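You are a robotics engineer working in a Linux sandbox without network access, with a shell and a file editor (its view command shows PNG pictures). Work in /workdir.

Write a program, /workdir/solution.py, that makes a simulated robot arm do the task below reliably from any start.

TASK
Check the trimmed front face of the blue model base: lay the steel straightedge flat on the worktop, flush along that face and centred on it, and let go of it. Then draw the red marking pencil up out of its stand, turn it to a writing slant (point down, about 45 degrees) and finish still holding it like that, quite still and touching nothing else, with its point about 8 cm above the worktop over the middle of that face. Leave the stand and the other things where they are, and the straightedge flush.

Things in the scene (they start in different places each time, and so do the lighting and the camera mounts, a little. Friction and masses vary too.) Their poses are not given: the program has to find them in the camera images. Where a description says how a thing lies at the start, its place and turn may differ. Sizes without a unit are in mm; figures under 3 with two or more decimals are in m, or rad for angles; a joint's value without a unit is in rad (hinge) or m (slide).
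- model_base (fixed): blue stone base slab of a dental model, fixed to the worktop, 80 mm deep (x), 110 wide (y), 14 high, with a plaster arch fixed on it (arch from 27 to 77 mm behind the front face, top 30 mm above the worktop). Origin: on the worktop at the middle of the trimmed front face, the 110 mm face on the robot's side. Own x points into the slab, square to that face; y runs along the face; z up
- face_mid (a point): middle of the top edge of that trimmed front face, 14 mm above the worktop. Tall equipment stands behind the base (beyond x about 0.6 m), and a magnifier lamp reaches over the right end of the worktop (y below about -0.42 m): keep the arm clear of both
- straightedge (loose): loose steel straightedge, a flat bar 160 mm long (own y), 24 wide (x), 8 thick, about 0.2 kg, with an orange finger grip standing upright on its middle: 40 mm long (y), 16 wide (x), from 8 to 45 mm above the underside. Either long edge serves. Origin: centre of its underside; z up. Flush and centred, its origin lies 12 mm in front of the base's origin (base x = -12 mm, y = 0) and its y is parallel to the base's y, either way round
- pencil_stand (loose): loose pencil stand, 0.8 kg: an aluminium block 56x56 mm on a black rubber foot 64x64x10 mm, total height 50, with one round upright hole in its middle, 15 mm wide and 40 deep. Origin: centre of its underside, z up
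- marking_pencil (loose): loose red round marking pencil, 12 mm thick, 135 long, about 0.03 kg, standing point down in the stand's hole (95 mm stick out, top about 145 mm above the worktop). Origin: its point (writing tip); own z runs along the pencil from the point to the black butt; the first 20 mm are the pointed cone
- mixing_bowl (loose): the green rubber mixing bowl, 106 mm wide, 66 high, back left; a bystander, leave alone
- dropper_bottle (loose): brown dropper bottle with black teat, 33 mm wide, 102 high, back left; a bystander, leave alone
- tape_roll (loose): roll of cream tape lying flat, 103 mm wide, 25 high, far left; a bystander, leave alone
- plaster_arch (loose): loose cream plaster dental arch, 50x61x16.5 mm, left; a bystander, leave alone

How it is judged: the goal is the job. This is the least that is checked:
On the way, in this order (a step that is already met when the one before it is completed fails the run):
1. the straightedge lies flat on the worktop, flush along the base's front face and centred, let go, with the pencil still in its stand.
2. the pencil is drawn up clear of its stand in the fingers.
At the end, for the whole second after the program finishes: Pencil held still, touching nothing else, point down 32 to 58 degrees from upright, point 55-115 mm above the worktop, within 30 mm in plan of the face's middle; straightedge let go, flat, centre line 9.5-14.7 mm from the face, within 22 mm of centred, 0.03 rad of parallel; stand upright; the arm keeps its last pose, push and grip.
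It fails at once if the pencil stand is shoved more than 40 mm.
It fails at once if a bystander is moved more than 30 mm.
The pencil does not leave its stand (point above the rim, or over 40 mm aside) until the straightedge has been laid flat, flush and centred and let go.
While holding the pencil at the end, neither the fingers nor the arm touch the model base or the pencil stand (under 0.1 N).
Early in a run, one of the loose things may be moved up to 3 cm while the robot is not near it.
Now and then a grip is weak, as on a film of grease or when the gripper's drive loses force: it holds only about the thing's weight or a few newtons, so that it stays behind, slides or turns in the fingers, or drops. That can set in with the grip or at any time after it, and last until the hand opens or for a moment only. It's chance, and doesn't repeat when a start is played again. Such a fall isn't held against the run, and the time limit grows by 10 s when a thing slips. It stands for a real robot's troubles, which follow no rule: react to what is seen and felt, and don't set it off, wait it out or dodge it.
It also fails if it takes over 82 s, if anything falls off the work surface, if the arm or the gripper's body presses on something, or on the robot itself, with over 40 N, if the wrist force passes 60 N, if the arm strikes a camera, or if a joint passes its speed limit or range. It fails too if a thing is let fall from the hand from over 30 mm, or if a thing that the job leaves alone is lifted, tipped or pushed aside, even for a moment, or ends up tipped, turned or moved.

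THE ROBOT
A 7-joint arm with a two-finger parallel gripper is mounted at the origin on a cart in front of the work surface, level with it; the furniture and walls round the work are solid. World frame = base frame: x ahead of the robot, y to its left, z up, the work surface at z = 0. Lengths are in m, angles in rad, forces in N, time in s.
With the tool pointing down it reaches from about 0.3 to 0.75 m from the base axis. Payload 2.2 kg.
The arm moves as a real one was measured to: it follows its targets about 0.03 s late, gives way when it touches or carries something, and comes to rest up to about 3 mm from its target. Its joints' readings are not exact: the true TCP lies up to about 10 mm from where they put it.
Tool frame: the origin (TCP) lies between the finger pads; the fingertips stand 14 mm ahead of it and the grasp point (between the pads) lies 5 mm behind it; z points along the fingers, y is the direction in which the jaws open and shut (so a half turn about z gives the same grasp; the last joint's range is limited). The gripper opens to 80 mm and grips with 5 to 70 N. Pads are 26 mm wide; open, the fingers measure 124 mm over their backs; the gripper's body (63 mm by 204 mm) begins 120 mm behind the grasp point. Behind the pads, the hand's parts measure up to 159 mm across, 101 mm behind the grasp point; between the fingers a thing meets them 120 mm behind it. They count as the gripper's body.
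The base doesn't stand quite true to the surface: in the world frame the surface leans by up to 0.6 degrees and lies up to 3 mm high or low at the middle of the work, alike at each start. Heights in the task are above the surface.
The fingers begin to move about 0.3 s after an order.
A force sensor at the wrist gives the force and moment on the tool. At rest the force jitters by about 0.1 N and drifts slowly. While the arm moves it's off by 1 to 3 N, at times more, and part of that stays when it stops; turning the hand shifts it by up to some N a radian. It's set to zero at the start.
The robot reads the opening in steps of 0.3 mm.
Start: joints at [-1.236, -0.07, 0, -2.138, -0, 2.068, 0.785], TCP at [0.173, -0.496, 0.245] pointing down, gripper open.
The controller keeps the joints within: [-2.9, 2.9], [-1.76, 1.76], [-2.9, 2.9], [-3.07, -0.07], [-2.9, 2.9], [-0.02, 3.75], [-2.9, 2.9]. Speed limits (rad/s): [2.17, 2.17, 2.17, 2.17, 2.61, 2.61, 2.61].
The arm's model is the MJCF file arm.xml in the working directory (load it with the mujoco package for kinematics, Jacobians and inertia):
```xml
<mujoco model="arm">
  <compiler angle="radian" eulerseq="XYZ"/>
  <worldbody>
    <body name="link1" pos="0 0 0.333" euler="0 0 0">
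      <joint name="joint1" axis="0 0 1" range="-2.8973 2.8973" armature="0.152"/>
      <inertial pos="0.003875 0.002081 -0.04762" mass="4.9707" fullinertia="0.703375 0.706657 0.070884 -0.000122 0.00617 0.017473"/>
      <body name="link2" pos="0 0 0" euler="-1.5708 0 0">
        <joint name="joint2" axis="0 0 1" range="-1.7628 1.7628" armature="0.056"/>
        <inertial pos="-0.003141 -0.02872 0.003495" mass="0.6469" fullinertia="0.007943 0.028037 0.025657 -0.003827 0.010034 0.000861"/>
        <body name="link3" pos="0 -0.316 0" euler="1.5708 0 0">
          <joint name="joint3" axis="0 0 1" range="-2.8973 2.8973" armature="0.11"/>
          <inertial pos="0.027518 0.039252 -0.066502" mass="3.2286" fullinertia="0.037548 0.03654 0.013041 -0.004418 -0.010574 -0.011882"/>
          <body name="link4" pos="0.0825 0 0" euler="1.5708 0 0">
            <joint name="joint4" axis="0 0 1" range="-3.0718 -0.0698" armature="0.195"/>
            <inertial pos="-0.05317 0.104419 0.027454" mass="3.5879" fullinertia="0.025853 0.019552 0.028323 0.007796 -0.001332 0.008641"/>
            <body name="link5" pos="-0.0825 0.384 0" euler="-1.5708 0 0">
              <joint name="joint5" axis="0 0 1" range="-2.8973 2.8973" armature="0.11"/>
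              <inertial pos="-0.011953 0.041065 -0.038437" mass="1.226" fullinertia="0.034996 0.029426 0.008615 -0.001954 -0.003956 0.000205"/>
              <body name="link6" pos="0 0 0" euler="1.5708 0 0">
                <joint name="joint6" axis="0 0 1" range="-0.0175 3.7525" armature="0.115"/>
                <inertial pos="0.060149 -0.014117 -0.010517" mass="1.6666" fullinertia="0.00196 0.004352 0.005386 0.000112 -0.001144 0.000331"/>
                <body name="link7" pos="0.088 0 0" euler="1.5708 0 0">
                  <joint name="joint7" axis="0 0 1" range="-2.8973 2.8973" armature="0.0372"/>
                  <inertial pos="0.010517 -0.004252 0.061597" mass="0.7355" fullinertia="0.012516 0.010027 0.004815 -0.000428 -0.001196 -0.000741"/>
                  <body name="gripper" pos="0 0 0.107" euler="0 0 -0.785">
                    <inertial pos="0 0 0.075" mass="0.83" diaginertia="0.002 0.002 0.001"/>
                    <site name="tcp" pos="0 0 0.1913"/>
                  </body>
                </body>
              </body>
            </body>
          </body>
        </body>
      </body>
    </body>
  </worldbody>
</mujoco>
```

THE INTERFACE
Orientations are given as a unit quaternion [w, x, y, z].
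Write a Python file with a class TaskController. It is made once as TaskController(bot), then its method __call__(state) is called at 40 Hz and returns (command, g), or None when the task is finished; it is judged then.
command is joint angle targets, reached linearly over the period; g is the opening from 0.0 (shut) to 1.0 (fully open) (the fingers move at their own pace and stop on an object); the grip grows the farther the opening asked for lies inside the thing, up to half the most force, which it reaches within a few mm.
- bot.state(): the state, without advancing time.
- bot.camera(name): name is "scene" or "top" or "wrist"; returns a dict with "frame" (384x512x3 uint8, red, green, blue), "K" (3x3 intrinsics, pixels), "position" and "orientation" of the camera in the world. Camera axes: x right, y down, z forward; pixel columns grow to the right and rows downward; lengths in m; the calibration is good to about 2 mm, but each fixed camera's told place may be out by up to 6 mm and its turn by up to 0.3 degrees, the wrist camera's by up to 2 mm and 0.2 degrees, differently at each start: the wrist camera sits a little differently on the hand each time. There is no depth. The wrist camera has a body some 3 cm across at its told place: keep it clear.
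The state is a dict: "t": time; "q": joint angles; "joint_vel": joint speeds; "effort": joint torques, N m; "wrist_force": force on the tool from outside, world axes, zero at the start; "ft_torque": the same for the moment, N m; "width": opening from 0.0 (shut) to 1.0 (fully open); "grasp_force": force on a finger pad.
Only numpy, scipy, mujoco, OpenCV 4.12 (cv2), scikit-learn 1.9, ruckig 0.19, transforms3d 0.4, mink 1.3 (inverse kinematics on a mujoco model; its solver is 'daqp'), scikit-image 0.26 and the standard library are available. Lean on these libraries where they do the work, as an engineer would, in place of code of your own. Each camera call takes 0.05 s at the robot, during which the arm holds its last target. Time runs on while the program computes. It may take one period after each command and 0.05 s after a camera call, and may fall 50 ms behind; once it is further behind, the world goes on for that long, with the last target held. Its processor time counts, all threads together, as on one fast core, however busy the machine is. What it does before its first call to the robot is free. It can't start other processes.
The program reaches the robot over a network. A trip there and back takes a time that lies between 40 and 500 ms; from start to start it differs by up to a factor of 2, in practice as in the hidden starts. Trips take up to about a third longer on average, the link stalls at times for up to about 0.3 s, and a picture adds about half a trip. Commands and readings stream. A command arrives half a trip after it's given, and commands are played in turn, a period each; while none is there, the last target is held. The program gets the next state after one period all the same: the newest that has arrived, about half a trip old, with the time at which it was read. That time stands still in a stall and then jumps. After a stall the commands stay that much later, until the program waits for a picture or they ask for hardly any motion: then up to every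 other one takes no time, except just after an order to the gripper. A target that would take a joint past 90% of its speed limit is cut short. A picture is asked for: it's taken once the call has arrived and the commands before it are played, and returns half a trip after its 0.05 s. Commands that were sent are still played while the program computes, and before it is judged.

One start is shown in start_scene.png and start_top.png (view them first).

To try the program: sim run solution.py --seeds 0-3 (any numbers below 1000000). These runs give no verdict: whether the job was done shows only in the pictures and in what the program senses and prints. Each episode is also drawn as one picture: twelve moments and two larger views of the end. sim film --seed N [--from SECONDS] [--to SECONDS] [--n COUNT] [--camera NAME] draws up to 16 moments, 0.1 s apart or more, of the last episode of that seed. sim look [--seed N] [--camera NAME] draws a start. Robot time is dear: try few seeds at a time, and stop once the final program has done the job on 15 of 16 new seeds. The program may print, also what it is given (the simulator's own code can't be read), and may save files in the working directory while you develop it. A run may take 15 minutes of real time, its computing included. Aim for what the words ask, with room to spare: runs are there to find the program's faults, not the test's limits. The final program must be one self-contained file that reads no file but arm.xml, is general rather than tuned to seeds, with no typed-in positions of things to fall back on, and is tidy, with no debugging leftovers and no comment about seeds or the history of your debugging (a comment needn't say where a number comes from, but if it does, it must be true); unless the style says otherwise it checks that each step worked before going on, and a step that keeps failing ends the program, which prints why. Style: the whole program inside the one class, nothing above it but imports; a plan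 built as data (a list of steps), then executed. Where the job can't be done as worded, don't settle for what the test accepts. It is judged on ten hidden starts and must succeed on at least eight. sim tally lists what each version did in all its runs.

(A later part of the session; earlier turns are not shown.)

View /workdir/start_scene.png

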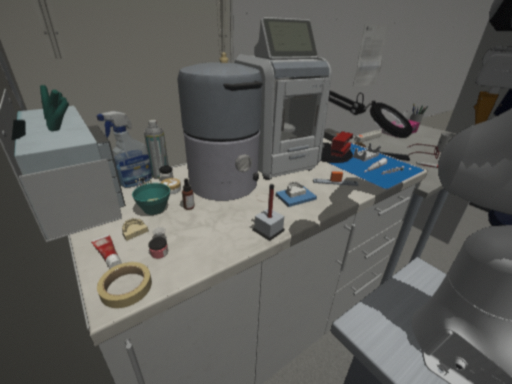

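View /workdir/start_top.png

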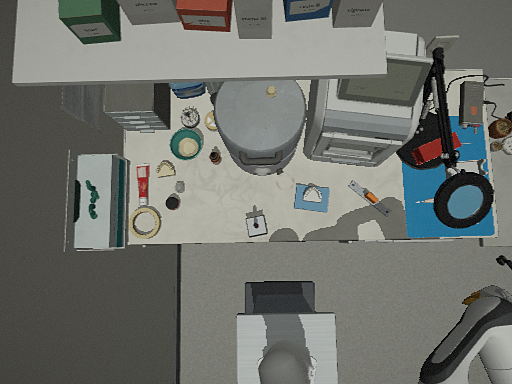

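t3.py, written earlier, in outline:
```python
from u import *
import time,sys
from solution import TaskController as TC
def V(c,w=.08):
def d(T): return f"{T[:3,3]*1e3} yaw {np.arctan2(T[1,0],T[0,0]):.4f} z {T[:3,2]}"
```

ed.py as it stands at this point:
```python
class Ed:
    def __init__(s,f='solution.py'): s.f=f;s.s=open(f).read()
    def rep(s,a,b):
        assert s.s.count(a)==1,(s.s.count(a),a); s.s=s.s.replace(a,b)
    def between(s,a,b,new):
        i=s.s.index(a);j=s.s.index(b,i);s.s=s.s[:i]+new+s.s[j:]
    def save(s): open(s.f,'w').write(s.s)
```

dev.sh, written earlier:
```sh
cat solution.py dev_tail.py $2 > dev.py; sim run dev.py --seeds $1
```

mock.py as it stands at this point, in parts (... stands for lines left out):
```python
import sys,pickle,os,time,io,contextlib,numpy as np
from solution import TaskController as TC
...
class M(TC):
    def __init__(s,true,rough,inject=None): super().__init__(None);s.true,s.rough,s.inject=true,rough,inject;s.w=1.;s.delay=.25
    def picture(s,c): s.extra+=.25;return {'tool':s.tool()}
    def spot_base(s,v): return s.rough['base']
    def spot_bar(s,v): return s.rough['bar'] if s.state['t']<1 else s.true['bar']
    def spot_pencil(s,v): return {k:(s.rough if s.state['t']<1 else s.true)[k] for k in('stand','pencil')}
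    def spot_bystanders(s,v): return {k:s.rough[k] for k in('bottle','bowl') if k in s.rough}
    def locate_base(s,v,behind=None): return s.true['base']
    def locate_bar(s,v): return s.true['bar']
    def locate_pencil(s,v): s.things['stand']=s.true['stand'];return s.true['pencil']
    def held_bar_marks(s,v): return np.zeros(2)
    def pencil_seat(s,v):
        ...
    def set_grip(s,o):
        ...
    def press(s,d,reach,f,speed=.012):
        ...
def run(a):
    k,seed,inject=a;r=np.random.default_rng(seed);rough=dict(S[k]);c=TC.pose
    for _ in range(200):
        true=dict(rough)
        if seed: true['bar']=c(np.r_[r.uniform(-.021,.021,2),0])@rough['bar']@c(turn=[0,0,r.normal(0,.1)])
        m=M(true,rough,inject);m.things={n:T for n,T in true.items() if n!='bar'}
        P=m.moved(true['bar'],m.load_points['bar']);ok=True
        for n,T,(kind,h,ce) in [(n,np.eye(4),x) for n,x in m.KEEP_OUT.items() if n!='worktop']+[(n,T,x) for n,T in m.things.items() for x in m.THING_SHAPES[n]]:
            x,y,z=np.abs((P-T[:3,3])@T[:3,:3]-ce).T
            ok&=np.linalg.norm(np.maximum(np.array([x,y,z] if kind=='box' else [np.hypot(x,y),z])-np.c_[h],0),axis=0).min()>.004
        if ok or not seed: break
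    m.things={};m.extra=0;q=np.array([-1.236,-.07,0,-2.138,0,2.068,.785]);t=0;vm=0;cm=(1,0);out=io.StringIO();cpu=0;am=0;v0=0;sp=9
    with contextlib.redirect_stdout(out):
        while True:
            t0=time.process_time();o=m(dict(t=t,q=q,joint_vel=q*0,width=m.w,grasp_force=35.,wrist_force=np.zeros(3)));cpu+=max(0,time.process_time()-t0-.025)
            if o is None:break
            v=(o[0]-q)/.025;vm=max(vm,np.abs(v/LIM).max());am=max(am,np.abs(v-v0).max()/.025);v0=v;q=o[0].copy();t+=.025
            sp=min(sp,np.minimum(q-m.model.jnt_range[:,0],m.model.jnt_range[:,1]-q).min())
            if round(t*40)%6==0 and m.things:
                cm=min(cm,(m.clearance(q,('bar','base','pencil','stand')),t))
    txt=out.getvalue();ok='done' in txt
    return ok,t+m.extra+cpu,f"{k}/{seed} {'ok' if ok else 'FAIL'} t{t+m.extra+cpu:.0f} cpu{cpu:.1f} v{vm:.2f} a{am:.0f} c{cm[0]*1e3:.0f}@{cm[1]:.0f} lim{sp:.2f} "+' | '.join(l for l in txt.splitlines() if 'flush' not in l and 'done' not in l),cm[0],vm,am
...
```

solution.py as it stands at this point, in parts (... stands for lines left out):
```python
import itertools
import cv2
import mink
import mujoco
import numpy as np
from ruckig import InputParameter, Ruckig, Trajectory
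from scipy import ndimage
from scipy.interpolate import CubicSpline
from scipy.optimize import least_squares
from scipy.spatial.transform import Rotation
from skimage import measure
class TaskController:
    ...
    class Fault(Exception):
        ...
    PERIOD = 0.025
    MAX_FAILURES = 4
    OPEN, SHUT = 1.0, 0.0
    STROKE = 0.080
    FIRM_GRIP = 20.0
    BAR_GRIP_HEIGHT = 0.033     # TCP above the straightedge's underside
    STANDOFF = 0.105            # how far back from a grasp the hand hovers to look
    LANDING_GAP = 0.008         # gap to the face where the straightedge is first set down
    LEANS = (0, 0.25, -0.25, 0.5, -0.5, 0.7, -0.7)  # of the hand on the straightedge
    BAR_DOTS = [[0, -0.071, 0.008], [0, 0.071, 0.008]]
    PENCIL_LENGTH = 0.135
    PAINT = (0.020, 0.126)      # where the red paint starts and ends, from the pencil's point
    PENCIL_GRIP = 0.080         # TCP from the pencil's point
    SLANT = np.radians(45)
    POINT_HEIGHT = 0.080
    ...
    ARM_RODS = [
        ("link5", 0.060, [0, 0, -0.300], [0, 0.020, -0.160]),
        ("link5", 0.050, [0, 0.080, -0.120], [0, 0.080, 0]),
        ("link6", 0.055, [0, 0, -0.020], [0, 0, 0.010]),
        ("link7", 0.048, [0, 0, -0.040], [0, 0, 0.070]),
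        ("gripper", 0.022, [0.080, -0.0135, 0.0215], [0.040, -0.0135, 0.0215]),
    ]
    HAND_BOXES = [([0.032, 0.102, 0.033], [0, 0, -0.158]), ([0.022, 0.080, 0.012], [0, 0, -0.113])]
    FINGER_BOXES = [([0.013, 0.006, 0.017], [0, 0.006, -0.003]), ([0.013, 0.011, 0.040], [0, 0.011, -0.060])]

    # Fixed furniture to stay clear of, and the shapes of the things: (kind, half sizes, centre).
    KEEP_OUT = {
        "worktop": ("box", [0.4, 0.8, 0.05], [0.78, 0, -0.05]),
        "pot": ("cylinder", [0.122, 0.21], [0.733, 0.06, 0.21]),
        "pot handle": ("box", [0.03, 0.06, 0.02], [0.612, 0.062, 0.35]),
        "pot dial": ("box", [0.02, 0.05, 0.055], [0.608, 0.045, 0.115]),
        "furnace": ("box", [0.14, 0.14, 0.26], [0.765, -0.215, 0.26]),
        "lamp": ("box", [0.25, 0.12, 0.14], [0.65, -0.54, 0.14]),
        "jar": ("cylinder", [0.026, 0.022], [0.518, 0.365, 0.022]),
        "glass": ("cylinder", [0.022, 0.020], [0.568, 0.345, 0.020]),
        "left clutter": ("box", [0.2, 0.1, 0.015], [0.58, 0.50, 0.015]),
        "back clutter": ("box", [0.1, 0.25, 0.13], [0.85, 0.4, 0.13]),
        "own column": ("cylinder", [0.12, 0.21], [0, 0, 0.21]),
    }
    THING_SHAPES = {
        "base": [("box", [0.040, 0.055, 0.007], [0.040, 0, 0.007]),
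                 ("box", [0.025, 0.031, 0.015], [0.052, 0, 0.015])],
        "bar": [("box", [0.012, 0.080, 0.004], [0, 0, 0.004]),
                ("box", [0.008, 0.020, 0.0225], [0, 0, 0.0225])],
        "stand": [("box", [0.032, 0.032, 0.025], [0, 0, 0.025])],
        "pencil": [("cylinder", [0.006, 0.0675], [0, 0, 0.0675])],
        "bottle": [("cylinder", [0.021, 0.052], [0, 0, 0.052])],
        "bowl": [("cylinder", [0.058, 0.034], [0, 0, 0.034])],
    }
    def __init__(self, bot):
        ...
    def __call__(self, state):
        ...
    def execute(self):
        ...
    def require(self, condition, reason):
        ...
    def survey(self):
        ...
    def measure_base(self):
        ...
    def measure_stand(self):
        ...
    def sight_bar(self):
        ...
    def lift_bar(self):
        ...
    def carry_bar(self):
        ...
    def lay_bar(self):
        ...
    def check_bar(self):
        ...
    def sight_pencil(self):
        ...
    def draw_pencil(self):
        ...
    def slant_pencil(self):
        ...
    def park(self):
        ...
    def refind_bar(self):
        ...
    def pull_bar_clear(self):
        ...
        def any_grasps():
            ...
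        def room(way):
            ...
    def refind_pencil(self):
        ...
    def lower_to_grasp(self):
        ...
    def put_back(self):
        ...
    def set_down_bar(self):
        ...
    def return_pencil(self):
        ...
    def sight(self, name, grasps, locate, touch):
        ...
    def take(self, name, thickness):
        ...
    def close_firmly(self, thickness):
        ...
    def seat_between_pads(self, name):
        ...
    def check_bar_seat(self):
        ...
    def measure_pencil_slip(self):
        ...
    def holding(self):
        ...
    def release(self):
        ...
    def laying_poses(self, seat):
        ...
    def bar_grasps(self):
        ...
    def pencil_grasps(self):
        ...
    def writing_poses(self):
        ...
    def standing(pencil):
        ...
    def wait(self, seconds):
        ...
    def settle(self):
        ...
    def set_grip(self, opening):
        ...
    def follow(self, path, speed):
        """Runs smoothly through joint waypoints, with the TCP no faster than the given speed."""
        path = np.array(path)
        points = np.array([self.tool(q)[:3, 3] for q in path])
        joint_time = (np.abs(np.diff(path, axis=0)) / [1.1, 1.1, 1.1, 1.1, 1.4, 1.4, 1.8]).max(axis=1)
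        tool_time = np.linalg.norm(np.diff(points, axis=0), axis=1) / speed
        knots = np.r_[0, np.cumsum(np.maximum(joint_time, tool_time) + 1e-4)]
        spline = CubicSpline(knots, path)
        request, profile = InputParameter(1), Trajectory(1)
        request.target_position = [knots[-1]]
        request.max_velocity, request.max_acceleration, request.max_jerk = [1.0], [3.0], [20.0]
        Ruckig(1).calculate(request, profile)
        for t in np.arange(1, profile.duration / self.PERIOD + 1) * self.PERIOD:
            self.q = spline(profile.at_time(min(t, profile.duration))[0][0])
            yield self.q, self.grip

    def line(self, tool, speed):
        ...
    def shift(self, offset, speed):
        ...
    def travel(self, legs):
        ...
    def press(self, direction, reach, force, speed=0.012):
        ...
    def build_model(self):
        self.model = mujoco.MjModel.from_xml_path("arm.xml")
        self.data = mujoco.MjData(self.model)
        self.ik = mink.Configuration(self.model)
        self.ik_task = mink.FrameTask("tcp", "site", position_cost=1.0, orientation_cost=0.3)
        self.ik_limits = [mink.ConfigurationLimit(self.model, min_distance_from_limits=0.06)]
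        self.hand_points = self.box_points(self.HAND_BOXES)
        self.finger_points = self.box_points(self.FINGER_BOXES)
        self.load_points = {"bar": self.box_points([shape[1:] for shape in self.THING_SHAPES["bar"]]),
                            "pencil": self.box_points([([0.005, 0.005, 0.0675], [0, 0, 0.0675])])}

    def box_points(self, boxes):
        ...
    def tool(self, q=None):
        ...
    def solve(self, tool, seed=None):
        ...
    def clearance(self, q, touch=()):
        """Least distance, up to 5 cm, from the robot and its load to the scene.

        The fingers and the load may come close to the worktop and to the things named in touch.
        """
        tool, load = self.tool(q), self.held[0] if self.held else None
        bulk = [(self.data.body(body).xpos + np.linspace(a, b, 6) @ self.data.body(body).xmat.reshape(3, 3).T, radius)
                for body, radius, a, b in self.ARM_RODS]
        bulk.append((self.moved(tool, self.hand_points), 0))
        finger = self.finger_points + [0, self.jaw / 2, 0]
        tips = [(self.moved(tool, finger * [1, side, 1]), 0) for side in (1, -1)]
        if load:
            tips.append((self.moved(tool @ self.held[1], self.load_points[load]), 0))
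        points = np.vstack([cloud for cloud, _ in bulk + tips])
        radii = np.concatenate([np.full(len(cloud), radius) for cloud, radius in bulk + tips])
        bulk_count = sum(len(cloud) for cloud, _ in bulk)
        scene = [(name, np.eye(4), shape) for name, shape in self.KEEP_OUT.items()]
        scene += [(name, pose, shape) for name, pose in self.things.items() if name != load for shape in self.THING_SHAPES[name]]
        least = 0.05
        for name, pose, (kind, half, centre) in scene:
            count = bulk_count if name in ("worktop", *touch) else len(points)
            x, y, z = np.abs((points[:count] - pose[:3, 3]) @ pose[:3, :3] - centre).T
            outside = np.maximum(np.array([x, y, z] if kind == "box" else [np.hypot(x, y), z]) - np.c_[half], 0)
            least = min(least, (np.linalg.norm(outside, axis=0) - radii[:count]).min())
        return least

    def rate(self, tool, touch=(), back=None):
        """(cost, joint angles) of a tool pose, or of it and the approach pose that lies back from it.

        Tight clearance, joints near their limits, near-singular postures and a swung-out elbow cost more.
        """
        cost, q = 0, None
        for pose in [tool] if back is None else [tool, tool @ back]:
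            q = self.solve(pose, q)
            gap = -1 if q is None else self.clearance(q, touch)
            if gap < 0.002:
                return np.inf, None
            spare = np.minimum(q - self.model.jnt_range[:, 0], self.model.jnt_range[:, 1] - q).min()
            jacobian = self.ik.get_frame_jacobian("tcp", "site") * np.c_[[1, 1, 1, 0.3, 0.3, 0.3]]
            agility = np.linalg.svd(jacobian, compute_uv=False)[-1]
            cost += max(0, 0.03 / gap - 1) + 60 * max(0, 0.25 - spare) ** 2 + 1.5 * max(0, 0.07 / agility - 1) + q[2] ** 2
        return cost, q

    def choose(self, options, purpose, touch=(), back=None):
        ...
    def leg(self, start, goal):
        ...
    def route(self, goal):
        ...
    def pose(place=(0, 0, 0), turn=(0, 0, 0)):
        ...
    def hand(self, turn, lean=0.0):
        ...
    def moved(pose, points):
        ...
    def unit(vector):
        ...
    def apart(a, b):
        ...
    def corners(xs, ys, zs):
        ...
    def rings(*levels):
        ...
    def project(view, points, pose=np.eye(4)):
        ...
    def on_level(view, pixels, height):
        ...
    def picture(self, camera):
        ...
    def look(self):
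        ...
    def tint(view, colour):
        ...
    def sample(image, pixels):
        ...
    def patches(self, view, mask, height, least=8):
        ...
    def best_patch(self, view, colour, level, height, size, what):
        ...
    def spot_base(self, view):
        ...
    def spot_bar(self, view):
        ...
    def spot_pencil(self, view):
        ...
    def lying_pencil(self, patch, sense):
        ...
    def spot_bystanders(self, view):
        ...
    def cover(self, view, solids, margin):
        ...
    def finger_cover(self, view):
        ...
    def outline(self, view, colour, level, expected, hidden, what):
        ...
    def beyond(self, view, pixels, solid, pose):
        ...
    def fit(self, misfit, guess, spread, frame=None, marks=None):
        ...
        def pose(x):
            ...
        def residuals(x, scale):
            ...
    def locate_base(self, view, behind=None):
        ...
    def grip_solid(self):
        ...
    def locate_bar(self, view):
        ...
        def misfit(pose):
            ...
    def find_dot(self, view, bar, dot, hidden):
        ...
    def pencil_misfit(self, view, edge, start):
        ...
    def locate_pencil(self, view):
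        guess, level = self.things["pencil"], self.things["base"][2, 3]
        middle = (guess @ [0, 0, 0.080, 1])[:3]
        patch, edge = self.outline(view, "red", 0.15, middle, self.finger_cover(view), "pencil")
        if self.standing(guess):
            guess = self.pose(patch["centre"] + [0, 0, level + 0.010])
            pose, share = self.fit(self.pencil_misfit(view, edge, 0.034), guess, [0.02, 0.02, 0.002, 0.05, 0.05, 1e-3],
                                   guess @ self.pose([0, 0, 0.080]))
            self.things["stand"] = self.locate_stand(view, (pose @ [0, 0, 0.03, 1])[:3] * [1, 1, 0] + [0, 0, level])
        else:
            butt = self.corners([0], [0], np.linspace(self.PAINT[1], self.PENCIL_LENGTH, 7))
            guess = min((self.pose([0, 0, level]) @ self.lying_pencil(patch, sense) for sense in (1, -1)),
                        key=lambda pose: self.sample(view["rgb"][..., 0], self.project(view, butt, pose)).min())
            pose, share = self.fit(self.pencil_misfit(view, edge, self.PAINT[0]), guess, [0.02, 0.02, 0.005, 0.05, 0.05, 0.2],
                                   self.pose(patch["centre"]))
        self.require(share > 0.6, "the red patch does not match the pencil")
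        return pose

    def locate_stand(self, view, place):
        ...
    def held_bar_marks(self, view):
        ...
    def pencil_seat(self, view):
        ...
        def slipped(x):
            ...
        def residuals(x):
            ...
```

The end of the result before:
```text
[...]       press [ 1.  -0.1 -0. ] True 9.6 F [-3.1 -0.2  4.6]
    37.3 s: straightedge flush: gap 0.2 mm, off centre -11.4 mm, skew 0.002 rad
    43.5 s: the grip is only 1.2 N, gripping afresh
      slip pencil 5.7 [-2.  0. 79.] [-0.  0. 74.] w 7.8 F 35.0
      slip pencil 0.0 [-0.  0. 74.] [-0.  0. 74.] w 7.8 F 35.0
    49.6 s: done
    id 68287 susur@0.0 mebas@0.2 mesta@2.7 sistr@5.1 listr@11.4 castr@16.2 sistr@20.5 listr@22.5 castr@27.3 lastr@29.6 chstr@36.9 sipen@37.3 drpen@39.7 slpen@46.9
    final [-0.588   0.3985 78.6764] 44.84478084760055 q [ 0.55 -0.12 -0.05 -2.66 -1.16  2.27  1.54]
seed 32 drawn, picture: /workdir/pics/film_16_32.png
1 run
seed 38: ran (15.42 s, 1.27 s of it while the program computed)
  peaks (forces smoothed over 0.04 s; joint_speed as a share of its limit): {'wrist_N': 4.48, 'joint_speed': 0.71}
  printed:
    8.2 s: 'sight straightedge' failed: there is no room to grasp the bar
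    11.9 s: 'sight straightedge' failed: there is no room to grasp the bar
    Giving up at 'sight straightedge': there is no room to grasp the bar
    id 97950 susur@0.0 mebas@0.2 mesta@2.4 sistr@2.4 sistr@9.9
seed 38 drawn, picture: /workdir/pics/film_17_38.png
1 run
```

```bash
cd /workdir; python -c "
from t3 import *
ims=[]
for id_,idx in ((78589,[-4,-3,-6]),(97950,[2,3,4]),(68287,[2,-5,-2])):
  P,L=pickle.load(open(f'd/r_{id_}.pkl','rb'))
  ims.append(np.hstack([P[i][2]['rgb'][...,::-1] for i in idx]))
  for i in idx:
    print(id_,P[i][0],P[i][5],{k:(T[:3,3]*1e3).round() for k,T in P[i][3].items()},P[i][3]['bar'][:2,1],P[i][3]['stand'][:2,0])
cv2.imwrite('pics/m.png',np.vstack(ims))
"
```

View /workdir/pics/m.png

```text
78589 sight pencil 45.4833 {'base': array([ 498., -204.,   -1.]), 'bar': array([ 486., -204.,   -3.]), 'stand': array([ 549., -348.,    0.]), 'pencil': array([ 549., -348.,   10.]), 'bowl': array([620., 242.,  -1.]), 'bottle': array([522., 132.,  -1.])} [0.1334 0.9911] [1. 0.]
78589 sight pencil 47.3167 {'base': array([ 498., -204.,   -1.]), 'bar': array([ 486., -204.,   -3.]), 'stand': array([ 549., -348.,    0.]), 'pencil': array([ 549., -348.,   10.]), 'bowl': array([620., 242.,  -1.]), 'bottle': array([522., 132.,  -1.])} [0.1334 0.9911] [1. 0.]
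78589 sight pencil 42.25 {'base': array([ 498., -204.,   -1.]), 'bar': array([ 486., -204.,   -3.]), 'stand': array([ 549., -348.,    0.]), 'pencil': array([ 549., -348.,   10.]), 'bowl': array([620., 242.,  -1.]), 'bottle': array([522., 132.,  -1.])} [0.1334 0.9911] [1. 0.]
97950 sight straightedge 8.2167 {'base': array([ 461., -138.,    0.]), 'bar': array([ 573., -275.,    0.]), 'stand': array([584., 209.,   0.]), 'pencil': array([584., 209.,  10.]), 'bowl': array([690., 347.,   0.]), 'bottle': array([701., 245.,   0.])} [0.1674 0.9859] [1. 0.]
97950 sight straightedge 9.8917 {'base': array([ 461., -138.,    0.]), 'bar': array([ 603., -289.,    0.]), 'stand': array([584., 209.,   0.]), 'pencil': array([584., 209.,  10.]), 'bowl': array([690., 347.,   0.]), 'bottle': array([701., 245.,   0.])} [0.1864 0.9825] [1. 0.]
97950 sight straightedge 11.8833 {'base': array([ 461., -138.,    0.]), 'bar': array([ 606., -276.,    0.]), 'stand': array([584., 209.,   0.]), 'pencil': array([584., 209.,  10.]), 'bowl': array([690., 347.,   0.]), 'bottle': array([701., 245.,   0.])} [0.0006 1.    ] [1. 0.]
68287 measure stand 4.6417 {'base': array([475.,  19.,   1.]), 'bar': array([ 515., -178.,    1.]), 'stand': array([447., 134.,   1.]), 'pencil': array([447., 134.,  11.]), 'bowl': array([668., 283.,   1.]), 'bottle': array([612., 212.,   1.])} [0.9554 0.2954] [1. 0.]
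68287 sight pencil 39.4417 {'base': array([475.,  19.,   1.]), 'bar': array([461.,   9.,  -1.]), 'stand': array([449., 138.,   1.]), 'pencil': array([448., 137.,   9.]), 'bowl': array([668., 283.,   1.]), 'bottle': array([612., 212.,   1.])} [0.1399 0.9902] [0.7771 0.6293]
68287 end 49.775 {'base': array([475.,  19.,   1.]), 'bar': array([461.,   9.,  -1.]), 'stand': array([449., 138.,   1.]), 'pencil': array([448., 137.,   8.]), 'bowl': array([668., 283.,   1.]), 'bottle': array([612., 212.,   1.])} [0.1399 0.9902] [0.7771 0.6293]
```

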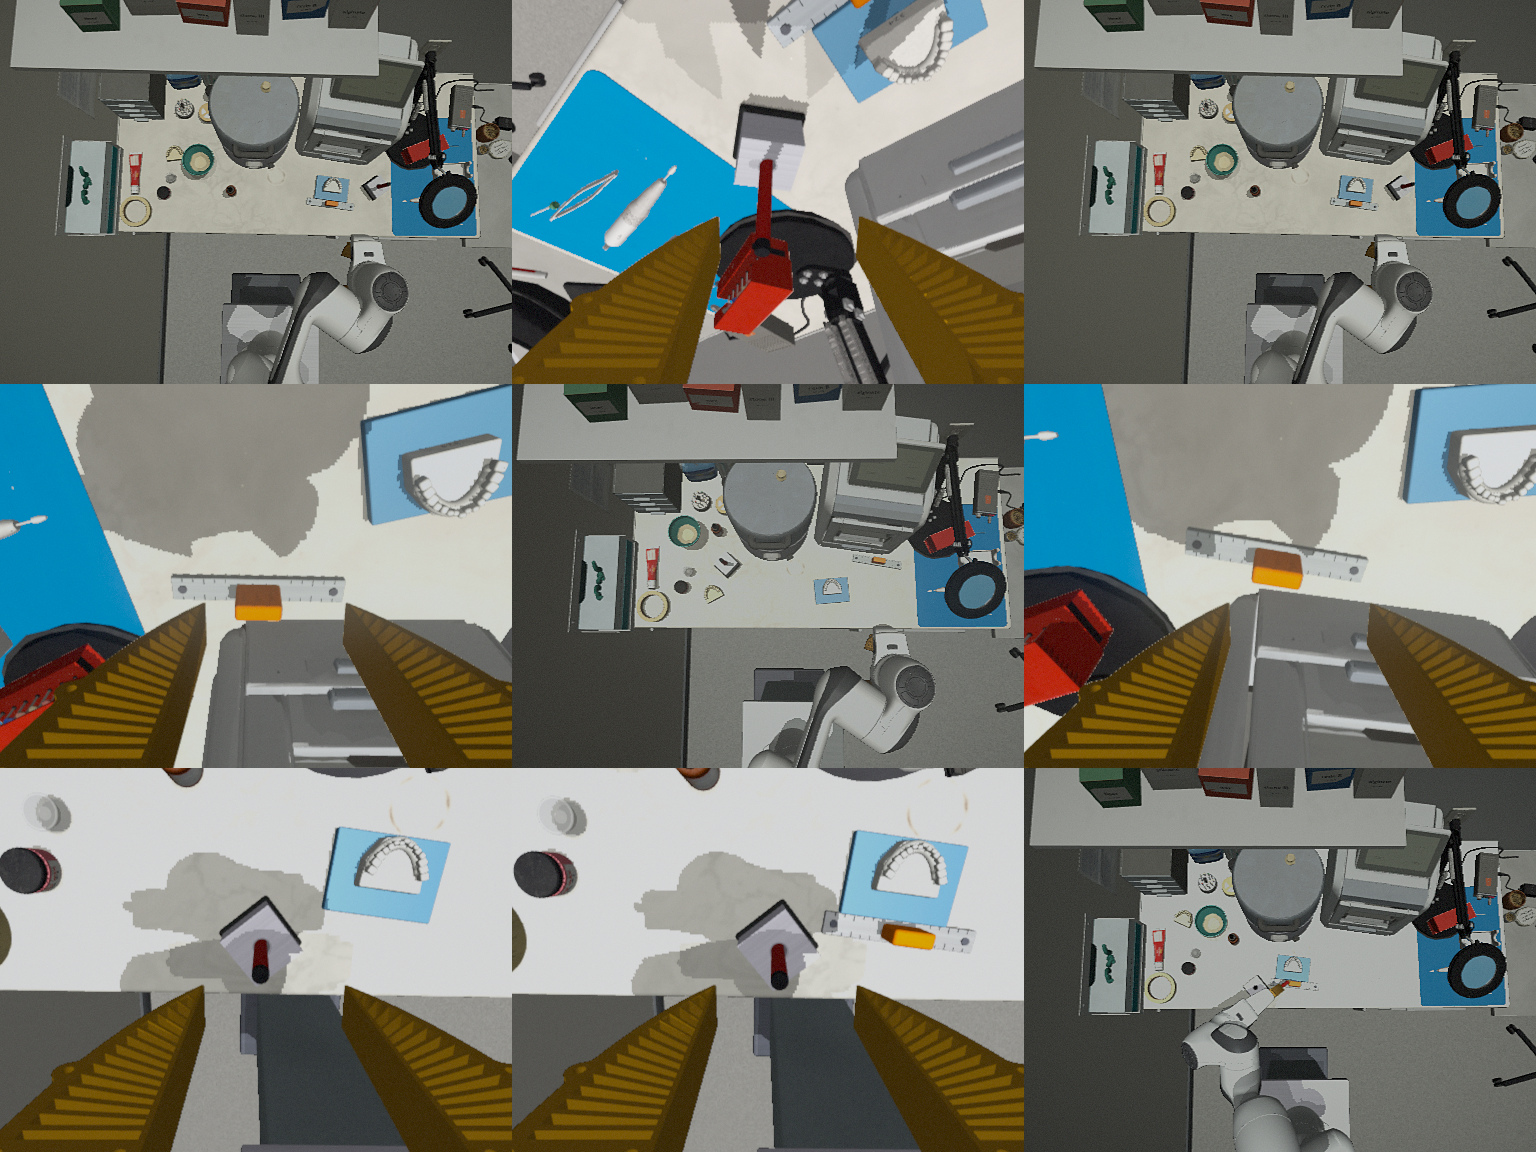

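```bash
cd /workdir; python -c "
from t3 import *
P,L=pickle.load(open('d/r_97950.pkl','rb'));P2,_=pickle.load(open('d/r_78589.pkl','rb'));P3,_=pickle.load(open('d/r_15487.pkl','rb'))
ims=[]
F=s.pose([0.640,-0.215,0],[0,0,-.167])
for v in (P[2][2],P[4][2],P2[-3][2]):
  im=cv2.resize(v['rgb'][130:,:,::-1],None,fx=2.4,fy=2.4,interpolation=cv2.INTER_CUBIC)
  f=lambda p:((s.project(v,np.array(p,float),F)-[0,130]+.5)*2.4).astype(np.int32)
  for z in (0,.02,.05,.1,.15): cv2.polylines(im,[f([[.05,-.125,z],[0,-.125,z],[0,.125,z]])],False,(0,0,255))
  ims.append(im)
cv2.imwrite('pics/m.png',np.vstack(ims))
P,L=pickle.load(open('d/r_68287.pkl','rb'))
p=[p for p in P if p[0].startswith('lift')][1];s.things=p[3];s.held=p[4];s.jaw=.04
s.q=[q for t,st,q in L if t.startswith('carry')][0];print(s.q,s.clearance(s.q))
for T,c in s.laying_poses(s.held[1]):
  r=s.rate(s.pose([0,0,.035])@T,('base','stand'));print(c,r, r[1] is not None and s.route(r[1])[0])
"
```

View /workdir/pics/m.png

```text
[ 0.4036  0.308  -0.608  -2.3688 -0.776   2.7238  2.6465] 0.008488835730845912
5.421591139813846 (np.float64(7.629441782714625), array([-0.8444,  0.0598,  1.1378, -2.8806,  0.8431,  3.4778,  0.3289])) -1.0
inf (inf, None) False
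```

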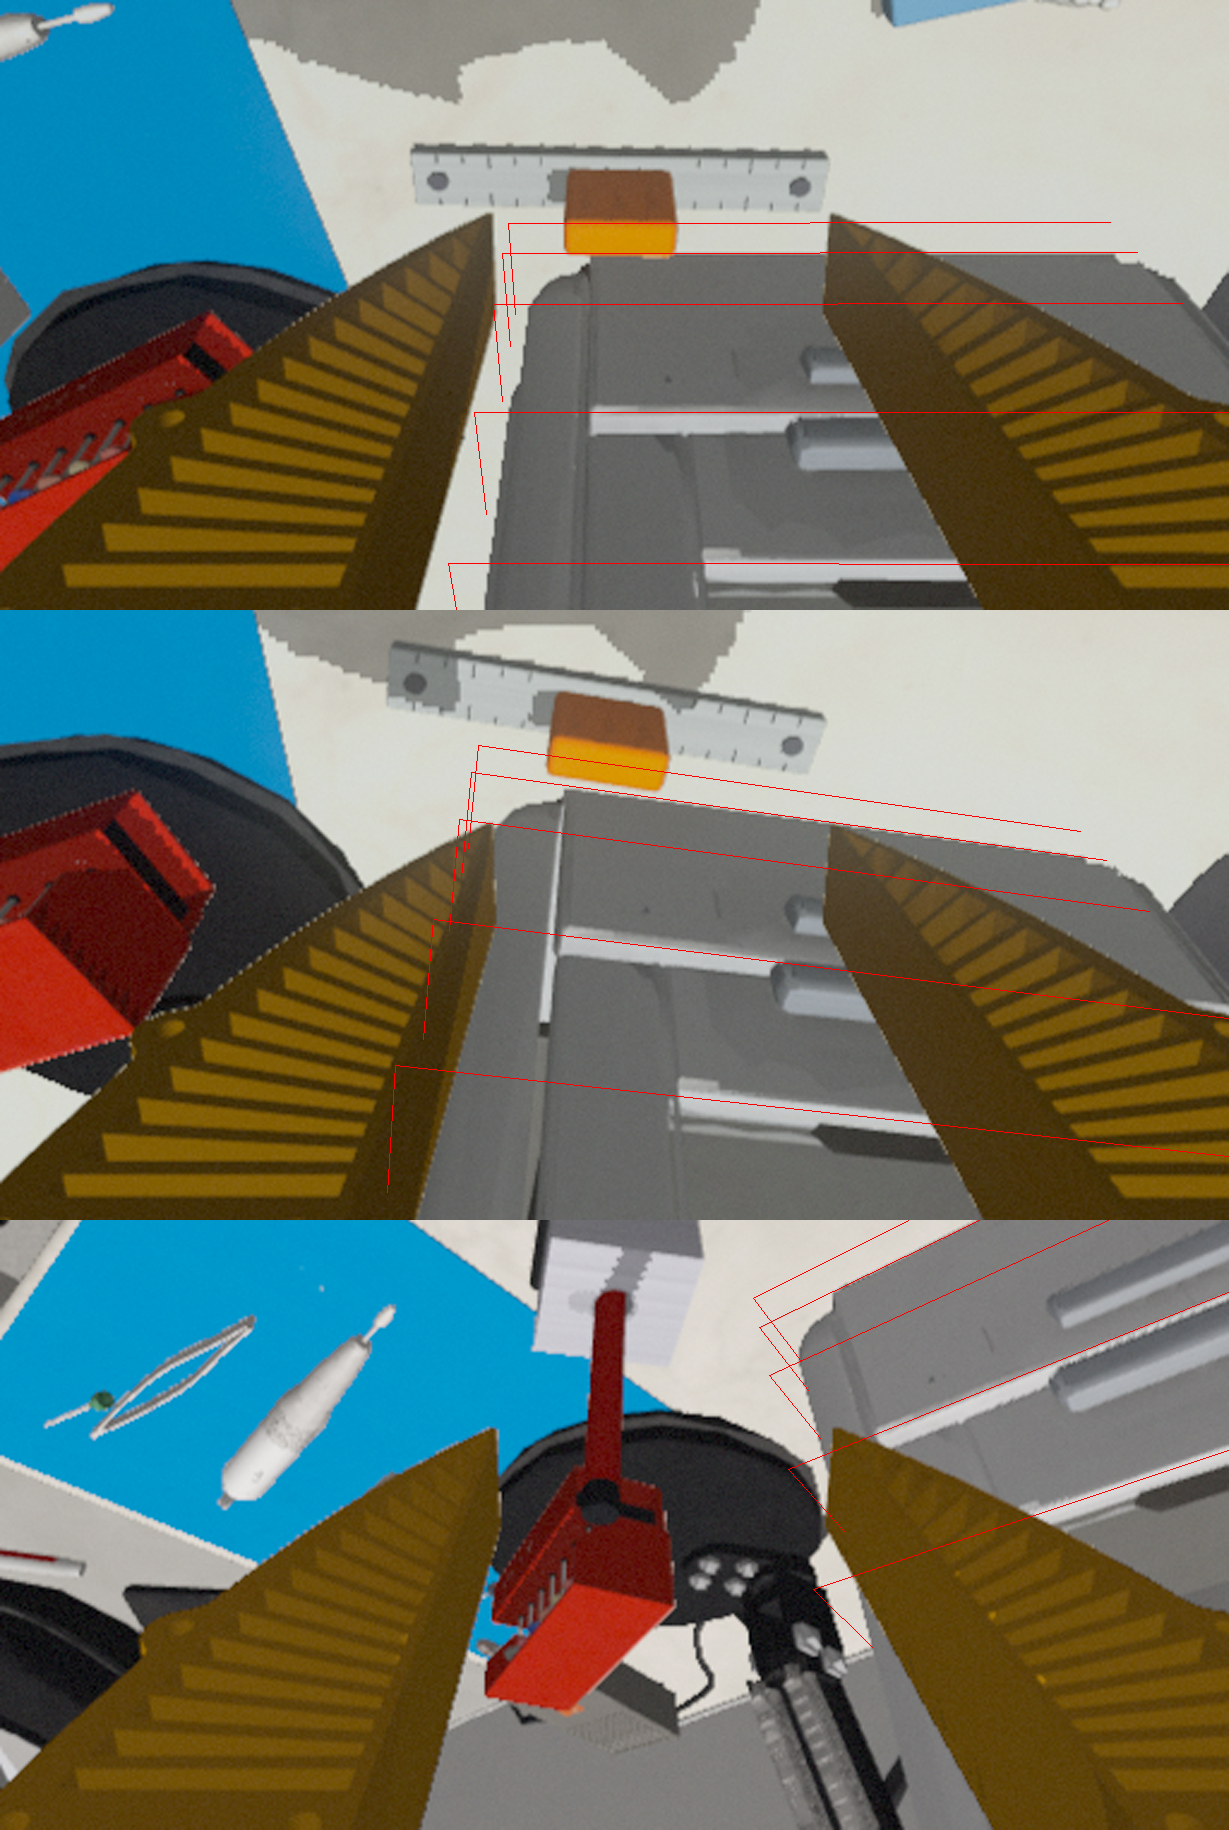

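```bash
cd /workdir; python - <<'E'
from ed import Ed
e=Ed()
e.between('    # Fixed furniture','    THING_SHAPES','''    # Fixed furniture to stay clear of: (kind, half sizes, centre, turn about z).
    KEEP_OUT = {
        "worktop": ("box", [0.4, 0.8, 0.05], [0.78, 0, -0.05], 0),
        "pot": ("cylinder", [0.122, 0.21], [0.733, 0.06, 0.21], 0),
        "pot handle": ("box", [0.03, 0.06, 0.02], [0.612, 0.062, 0.35], 0),
        "pot dial": ("box", [0.02, 0.03, 0.03], [0.608, 0.062, 0.138], 0),
        "pot valve": ("box", [0.02, 0.015, 0.02], [0.613, 0.009, 0.074], 0),
        "furnace": ("box", [0.14, 0.125, 0.26], [0.776, -0.238, 0.26], -0.167),
        "furnace handles": ("box", [0.01, 0.05, 0.03], [0.638, -0.215, 0.09], -0.167),
        "lamp": ("box", [0.25, 0.12, 0.14], [0.65, -0.54, 0.14], 0),
        "jar": ("cylinder", [0.026, 0.022], [0.518, 0.365, 0.022], 0),
        "glass": ("cylinder", [0.022, 0.020], [0.568, 0.345, 0.020], 0),
        "left clutter": ("box", [0.2, 0.1, 0.015], [0.58, 0.50, 0.015], 0),
        "back clutter": ("box", [0.1, 0.25, 0.13], [0.85, 0.4, 0.13], 0),
        "own column": ("cylinder", [0.12, 0.21], [0, 0, 0.21], 0),
    }
    # The shapes of the things, in their own frames: (kind, half sizes, centre).
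''')
e.rep('''        scene = [(name, np.eye(4), shape) for name, shape in self.KEEP_OUT.items()]
        scene += [(name, pose, shape) for name, pose in self.things.items() if name != load for shape in self.THING_SHAPES[name]]
''','''        scene = self.furniture + [(name, pose, shape) for name, pose in self.things.items() if name != load
                                  for shape in self.THING_SHAPES[name]]
''')
e.rep('''        self.hand_points =''','''        self.furniture = [(name, self.pose(centre, [0, 0, turn]), (kind, half, [0, 0, 0]))
                          for name, (kind, half, centre, turn) in self.KEEP_OUT.items()]
        self.hand_points =''')
e.rep('''            if gap < 0.002:
''','''            if gap < 0.002 or abs(q[2]) > 0.9:
''')
e.rep('''        patch, edge = self.outline(view, "red", 0.15, middle, self.finger_cover(view), "pencil")
        if self.standing(guess):
            guess = self.pose(patch["centre"] + [0, 0, level + 0.010])
''','''        too_thick = cv2.morphologyEx((self.tint(view, "red") > 0.15).astype(np.uint8), cv2.MORPH_OPEN,
                                     cv2.getStructuringElement(cv2.MORPH_ELLIPSE, (29, 29)))
        hidden = self.finger_cover(view) | (cv2.dilate(too_thick, np.ones((25, 25))) > 0)
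        patch, edge = self.outline(view, "red", 0.15, middle, hidden, "pencil")
        if self.standing(guess):
            rim = self.on_level(view, patch["pixels"][:, ::-1], level + 0.047)
            ways = (rim - view["pose"][:3, 3]) * [1, 1, 0]
            nearest = np.linalg.norm(ways, axis=1).argmin()
            guess = self.pose(rim[nearest] + 0.006 * self.unit(ways[nearest]) - [0, 0, 0.037])
''')
e.rep('''guess, [0.02, 0.02, 0.002, 0.05, 0.05, 1e-3],
                                   guess @ self.pose([0, 0, 0.080]))''','''guess, [0.02, 0.02, 0.002, 0.05, 0.05, 1e-3],
                                   guess @ self.pose([0, 0, 0.040]))''')
e.save()
e=Ed('mock.py')
e.rep("[(n,np.eye(4),x) for n,x in m.KEEP_OUT.items() if n!='worktop']","m.furniture[1:]")
e.save()
E
cat > t12.py <<'E'
import glob;from t3 import *
ims=[]
for f in sorted(glob.glob('d/r_*.pkl')):
  P,L=pickle.load(open(f,'rb'))
  for i,(tag,c,v,th,held,t) in enumerate(P):
    if tag not in('sight pencil','measure stand') or c!='wrist':continue
    v=dict(v,rgb=v['rgb'].astype(np.float32));s.things=dict(th);s.held=held
    try: T=s.locate_pencil(v);print(f,i,d(T))
    except s.Fault as e: print(f,i,e);continue
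    p=s.project(v,s.rings((.006,.04),(.006,.135)),T);c0=p.mean(0).astype(int)-[55,70]
    im=cv2.resize(v['rgb'][c0[1]:c0[1]+130,c0[0]:c0[0]+110,::-1].astype(np.uint8),None,fx=3,fy=3,interpolation=cv2.INTER_NEAREST)
    for p in (p,s.project(v,s.corners([-.032,.032],[-.032,.032],[.01]),s.things['stand'])):cv2.polylines(im,[cv2.convexHull(((p-c0+.5)*3).astype(np.int32))],True,(0,255,0))
    ims.append(im)
ims=ims[-18:];ims+=[ims[0]*0]*(-len(ims)%6)
cv2.imwrite('pics/m.png',np.vstack([np.hstack(ims[i:i+6]) for i in range(0,len(ims),6)]))
E
python t12.py; OMP_NUM_THREADS=1 OPENBLAS_NUM_THREADS=1 python mock.py 6
```

View /workdir/pics/m.png

```text
     share 1.00d/r_15487.pkl 9 [ 541.1921 -314.7471    4.5028] yaw 0.0012 z [ 0.0692 -0.0329  0.9971]
     share 1.00d/r_44880.pkl 6 [ 539.4485 -235.246     4.8282] yaw -0.0004 z [-0.0369 -0.0252  0.999 ]
     share 1.00d/r_44880.pkl 7 [ 535.5673 -231.2271    7.2006] yaw -0.0005 z [-0.0333 -0.0282  0.999 ]
     share 1.00d/r_67933.pkl 7 [ 521.2847 -344.6595    6.5159] yaw -0.0004 z [-0.0203 -0.0395  0.999 ]
     share 1.00d/r_68287.pkl 2 [448.2801 136.8429   8.505 ] yaw -0.0004 z [0.0293 0.0288 0.9992]
     share 1.00d/r_68287.pkl 12 [448.1373 136.5727   8.2522] yaw -0.0005 z [0.0286 0.0312 0.9991]
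d/r_78589.pkl 8 the pencil is not in the wrist camera's view
     share 0.83d/r_78589.pkl 10 [ 550.5398 -361.1744    7.1454] yaw -0.0005 z [-0.0266 -0.0355  0.999 ]
d/r_78589.pkl 12 the pencil is not in the wrist camera's view
d/r_78589.pkl 14 the pencil is not in the wrist camera's view
     share 1.00d/r_80242.pkl 6 [533.0126 199.9161   5.5729] yaw 0.0014 z [ 0.0585 -0.0461  0.9972]
10/110 ok t58 cpu1.5 v0.70 a7 c20@13 lim0.35 5.8 s: 'sight straightedge' failed: there is no room to grasp the bar
12/512 ok t41 cpu1.1 v0.69 a6 c5@12 lim0.33 
17/117 ok t41 cpu1.2 v0.69 a17 c7@3 lim0.06 
17/217 ok t41 cpu1.9 v0.69 a8 c5@24 lim0.37 
17/317 ok t47 cpu1.6 v0.79 a26 c7@3 lim0.03 
17/417 ok t48 cpu1.8 v0.79 a26 c7@9 lim0.06 
17/517 ok t47 cpu1.8 v0.69 a7 c6@9 lim0.06 
22/122 ok t36 cpu1.2 v0.69 a5 c3@8 lim0.33 
27/527 ok t44 cpu1.1 v0.69 a5 c6@11 lim0.44 
34/134 ok t53 cpu1.2 v0.64 a6 c13@3 lim0.30 3.5 s: 'sight straightedge' failed: there is no room to grasp the bar
34/234 ok t37 cpu1.1 v0.64 a6 c4@6 lim0.30 
36/336 ok t50 cpu0.8 v0.69 a5 c21@11 lim0.27 3.2 s: 'sight straightedge' failed: there is no room to grasp the bar
240 240 time mean/max 37.87528129446162 57.91091084799805
```

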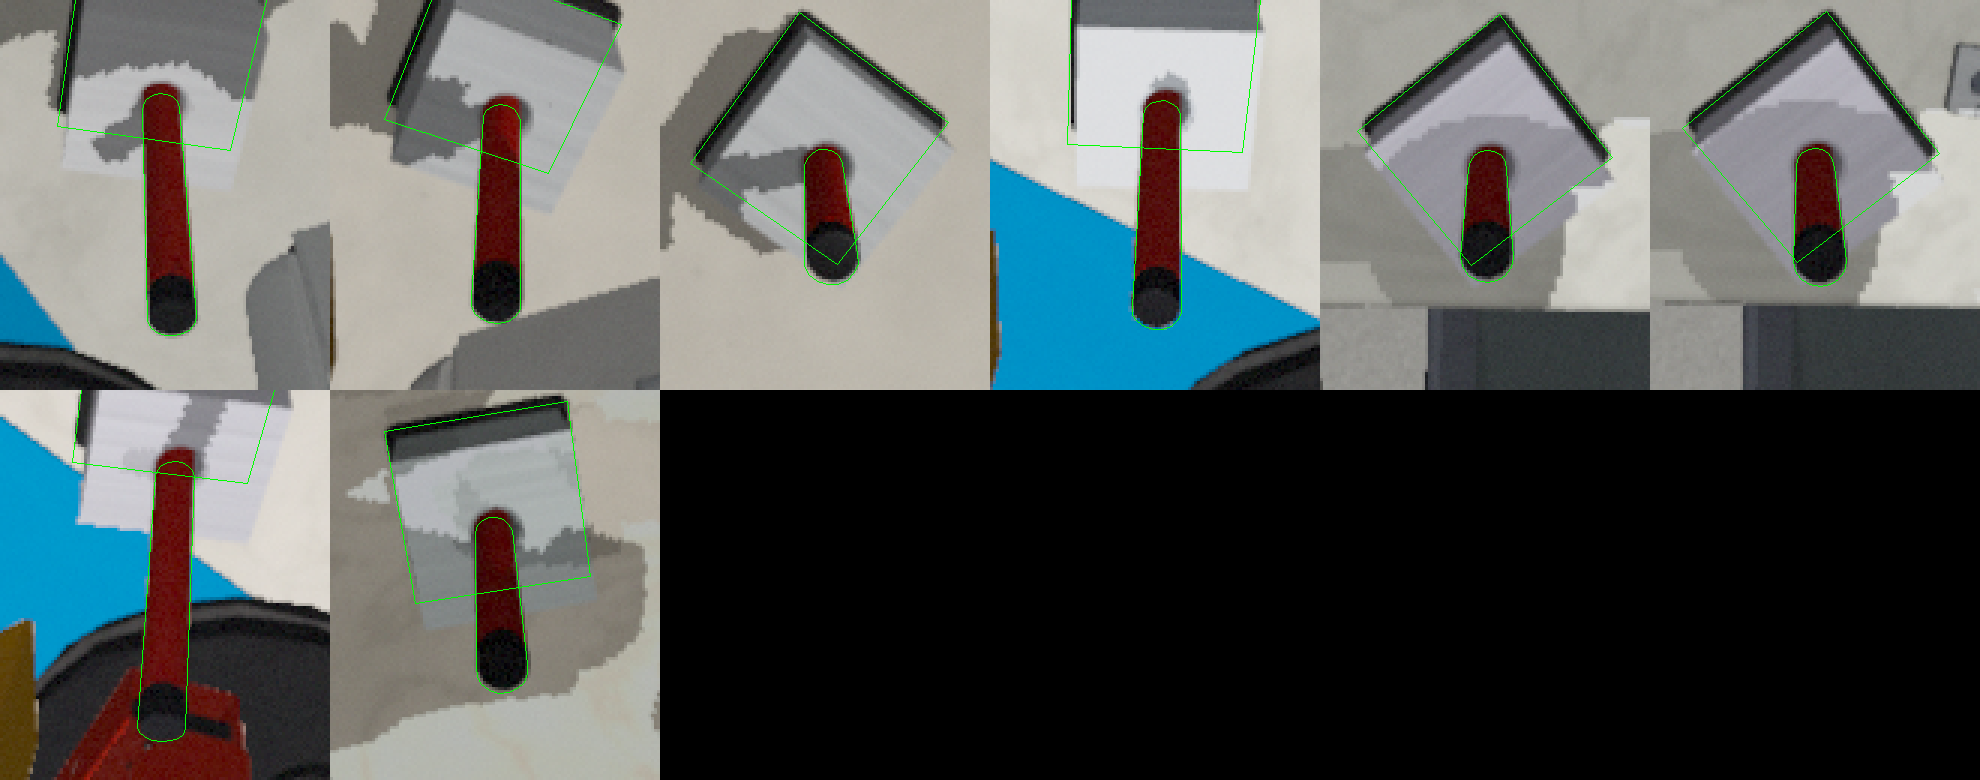

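```bash
cd /workdir; python - <<'E'
from ed import Ed
e=Ed()
e.between('        too_thick =','        patch, edge = self.outline(view, "red"','''        hidden = self.finger_cover(view) | self.thick_red(view)
        if self.standing(guess):
            hidden |= ~self.cover(view, [(self.rings((0.05, 0.035), (0.04, 0.115)), guess)], 0)
''')
e.rep('''    def locate_pencil''','''    def thick_red(self, view):
        """Mask of red things in the background that are too thick to be the pencil."""
        red = cv2.morphologyEx((self.tint(view, "red") > 0.15).astype(np.uint8), cv2.MORPH_CLOSE, np.ones((9, 9)))
        thick = cv2.morphologyEx(red, cv2.MORPH_OPEN, cv2.getStructuringElement(cv2.MORPH_ELLIPSE, (29, 29)))
        return cv2.dilate(thick, np.ones((21, 21))) > 0

    def locate_pencil''')
e.rep('[0.02, 0.02, 0.002, 0.05, 0.05, 1e-3]','[0.02, 0.02, 0.0005, 0.05, 0.05, 1e-3]')
e.rep('''        spline = CubicSpline(knots, path)
''','''        bend = np.abs(CubicSpline(knots, path)(knots, 2)).max()
        knots *= np.clip(np.sqrt(bend / 8), 1, 2)
        spline = CubicSpline(knots, path)
''')
e.save()
E
python t12.py; OMP_NUM_THREADS=1 OPENBLAS_NUM_THREADS=1 python mock.py 4
```

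```text
     share 1.00d/r_15487.pkl 9 [ 539.3596 -313.8053    9.6904] yaw 0.0008 z [ 0.0551 -0.0262  0.9981]
     share 1.00d/r_44880.pkl 6 [ 537.9501 -234.5437    8.9368] yaw -0.0004 z [-0.0457 -0.0199  0.9988]
     share 1.00d/r_44880.pkl 7 [ 535.2118 -231.2292    9.1047] yaw -0.0005 z [-0.035  -0.0281  0.999 ]
     share 0.99d/r_67933.pkl 7 [ 520.1819 -342.9782   11.3806] yaw -0.0004 z [-0.0253 -0.0282  0.9993]
     share 1.00d/r_68287.pkl 2 [448.7914 136.8929  11.1754] yaw -0.0005 z [0.0315 0.0288 0.9991]
     share 1.00d/r_68287.pkl 12 [448.7029 136.7014  11.1556] yaw -0.0005 z [0.0314 0.031  0.999 ]
     share 0.85d/r_78589.pkl 8 [ 550.2675 -360.5253    8.7662] yaw -0.0005 z [-0.0357 -0.0291  0.9989]
     share 0.86d/r_78589.pkl 10 [ 550.0002 -360.6693    8.8489] yaw -0.0005 z [-0.0345 -0.0273  0.999 ]
     share 0.86d/r_78589.pkl 12 [ 549.8346 -360.419     8.8235] yaw -0.0005 z [-0.0325 -0.0293  0.999 ]
     share 0.87d/r_78589.pkl 14 [ 549.8835 -360.6189    8.8192] yaw -0.0005 z [-0.0329 -0.0278  0.9991]
     share 1.00d/r_80242.pkl 6 [532.3508 199.96     8.9655] yaw 0.0012 z [ 0.0535 -0.0455  0.9975]
10/110 ok t58 cpu1.5 v0.70 a7 c20@13 lim0.35 5.8 s: 'sight straightedge' failed: there is no room to grasp the bar
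17/217 ok t41 cpu1.9 v0.69 a8 c5@24 lim0.37 
22/122 ok t35 cpu1.2 v0.69 a5 c3@8 lim0.33 
34/134 ok t53 cpu1.2 v0.64 a6 c13@3 lim0.30 3.5 s: 'sight straightedge' failed: there is no room to grasp the bar
34/234 ok t37 cpu1.1 v0.64 a6 c4@6 lim0.30 
36/336 ok t50 cpu0.8 v0.69 a5 c21@11 lim0.27 3.2 s: 'sight straightedge' failed: there is no room to grasp the bar
160 160 time mean/max 37.908444779774115 57.96366466699805
```

```bash
cd /workdir; cat > inj_drop.py <<'E'
_B2=TaskController
class TaskController(_B2):
    cnt={}
    def __call__(s,st):
        r=super().__call__(st)
        s.cnt=c=dict(s.cnt);c[s.tag]=c.get(s.tag,0)+1
        if r is not None and ((s.tag=='carry straightedge' and 45<c[s.tag]<62) or (s.tag=='slant pencil' and 30<c[s.tag]<46)):
            return r[0],(.62 if 'carry' in s.tag else .28)
        return r
E
cat > inj_slide.py <<'E'
_B2=TaskController
class TaskController(_B2):
    n=0
    def measure_pencil_slip(s):
        r=yield from super().measure_pencil_slip();s.n+=1
        return .005 if s.n in(2,3) else r
E
sh dev.sh 38; sh dev.sh 27 inj_slide.py; sh dev.sh 3 inj_drop.py
```

```text
seed 38: ran (46.93 s, 2.07 s of it while the program computed)
  peaks (forces smoothed over 0.04 s; joint_speed as a share of its limit): {'wrist_N': 10.81, 'joint_speed': 0.7}
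  printed:
      marks [211.8 155.5 221.  393.5 220.6] F 35.2
      marks [211.8 155.4 221.1 393.2 220.8] F 35.1
    14.4 s: 'carry straightedge' failed: there is no room to lay the straightedge
      press [ 0.  0. -1.] True 19.9 F [-0.9 -0.2  1. ]
      marks [211.6 155.6 220.8 393.  220.3] F 35.0
      marks [211.6 155.7 220.8 393.  220.3] F 35.0
    24.7 s: 'carry straightedge' failed: there is no room to lay the straightedge
      press [ 0.  0. -1.] True 20.0 F [-0.6 -0.5  1. ]
      marks [211.6 155.3 220.9 393.6 220.5] F 35.1
      marks [211.6 155.3 220.9 393.5 220.6] F 35.0
    34.9 s: 'carry straightedge' failed: there is no room to lay the straightedge
      press [ 0.  0. -1.] True 19.9 F [-0.1 -0.   0.6]
      marks [211.6 155.5 220.9 393.5 220.6] F 35.0
      marks [211.6 155.5 220.9 393.3 220.6] F 35.0
    45.0 s: 'carry straightedge' failed: there is no room to lay the straightedge
    Giving up at 'carry straightedge': it keeps failing
    id 97950 susur@0.0 mebas@0.2 mesta@2.4 sistr@2.4 listr@9.7 castr@14.4 sistr@19.0 listr@20.0 castr@24.7 sistr@29.2 listr@30.2 castr@34.9 sistr@39.4 listr@40.4 castr@45.0
    final [ 129.8793 -159.6219   18.547 ] 0.14198745842082738 q [-0.51  0.46  0.05 -2.04  0.12  2.74 -2.74]
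seed 38 drawn, picture: /workdir/pics/film_18_38.png
1 run
seed 27: ran (69.74 s, 2.09 s of it while the program computed)
  peaks (forces smoothed over 0.04 s; joint_speed as a share of its limit): {'wrist_N': 11.38, 'joint_speed': 0.79}
  printed:
      marks [227.7 158.4 239.8 393.3 239.5] F 35.0
      marks [227.7 158.2 240.1 393.1 239.5] F 35.0
      marks [228.3 157.9 240.6 392.6 240.1] F 35.0
      press [-0. -0. -1.] True 9.2 F [-0.6  0.6  2.2]
      press [ 1.  -0.1 -0. ] True 11.0 F [-3.4  1.7  3.7]
    33.2 s: straightedge flush: gap 0.2 mm, off centre -1.2 mm, skew 0.000 rad
      slip pencil 4.4 [38.  0. 69.] [41.  0. 66.] w 9.2 F 35.0
      slip pencil 0.6 [41.  0. 66.] [41.  0. 65.] w 9.2 F 35.0
      slip pencil 0.5 [41.  0. 65.] [41.  0. 65.] w 9.2 F 35.0
    48.0 s: 'slant pencil' failed: the pencil keeps sliding in the fingers
      press [-0.  0. -1.] False 55.0 F [-1.4  0.3  1.9]
      slip pencil 5.4 [35.  0. 71.] [39.  0. 68.] w 9.2 F 35.0
      slip pencil 0.7 [39.  0. 68.] [38.  0. 68.] w 9.2 F 35.0
    67.9 s: done
    id 78589 susur@0.0 mebas@0.2 mesta@2.4 sistr@2.4 listr@13.5 castr@18.5 lastr@25.0 chstr@32.6 sipen@33.2 drpen@36.4 slpen@41.9 sipen@57.7 drpen@59.0 slpen@64.3
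    final [-0.8743 -0.0571 79.4035] 44.92422057789316 q [-0.   -0.08 -0.04 -2.68 -1.5   2.33  1.18]
seed 27 drawn, picture: /workdir/pics/film_19_27.png
1 run
seed 3: ran (35.04 s, 1.78 s of it while the program computed)
  peaks (forces smoothed over 0.04 s; joint_speed as a share of its limit): {'wrist_N': 14.63, 'joint_speed': 0.71}
  printed:
      marks [219.5 390.9 230.2 155.3 230.7] F 35.0
      marks [219.5 390.8 230.3 155.4 230.7] F 35.0
      marks [205.8   nan   nan   nan   nan] F 0.0
    13.0 s: 'carry straightedge' failed: the straightedge has shifted in the fingers by 14 pixels
      press [ 0.  0. -1.] True 25.4 F [-3.7  0.7  9.6]
    21.7 s: 'sight straightedge' failed: the orange patch does not match the straightedge
    25.4 s: 'sight straightedge' failed: the orange patch does not match the straightedge
    29.2 s: 'sight straightedge' failed: the orange patch does not match the straightedge
    33.0 s: 'sight straightedge' failed: the orange patch does not match the straightedge
    Giving up at 'sight straightedge': it keeps failing
    id 78249 susur@0.0 mebas@0.2 mesta@2.7 sistr@2.7 listr@5.6 castr@10.7 sistr@19.8 sistr@23.4 sistr@27.2 sistr@31.0
seed 3 drawn, picture: /workdir/pics/film_20_3.png
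1 run
```

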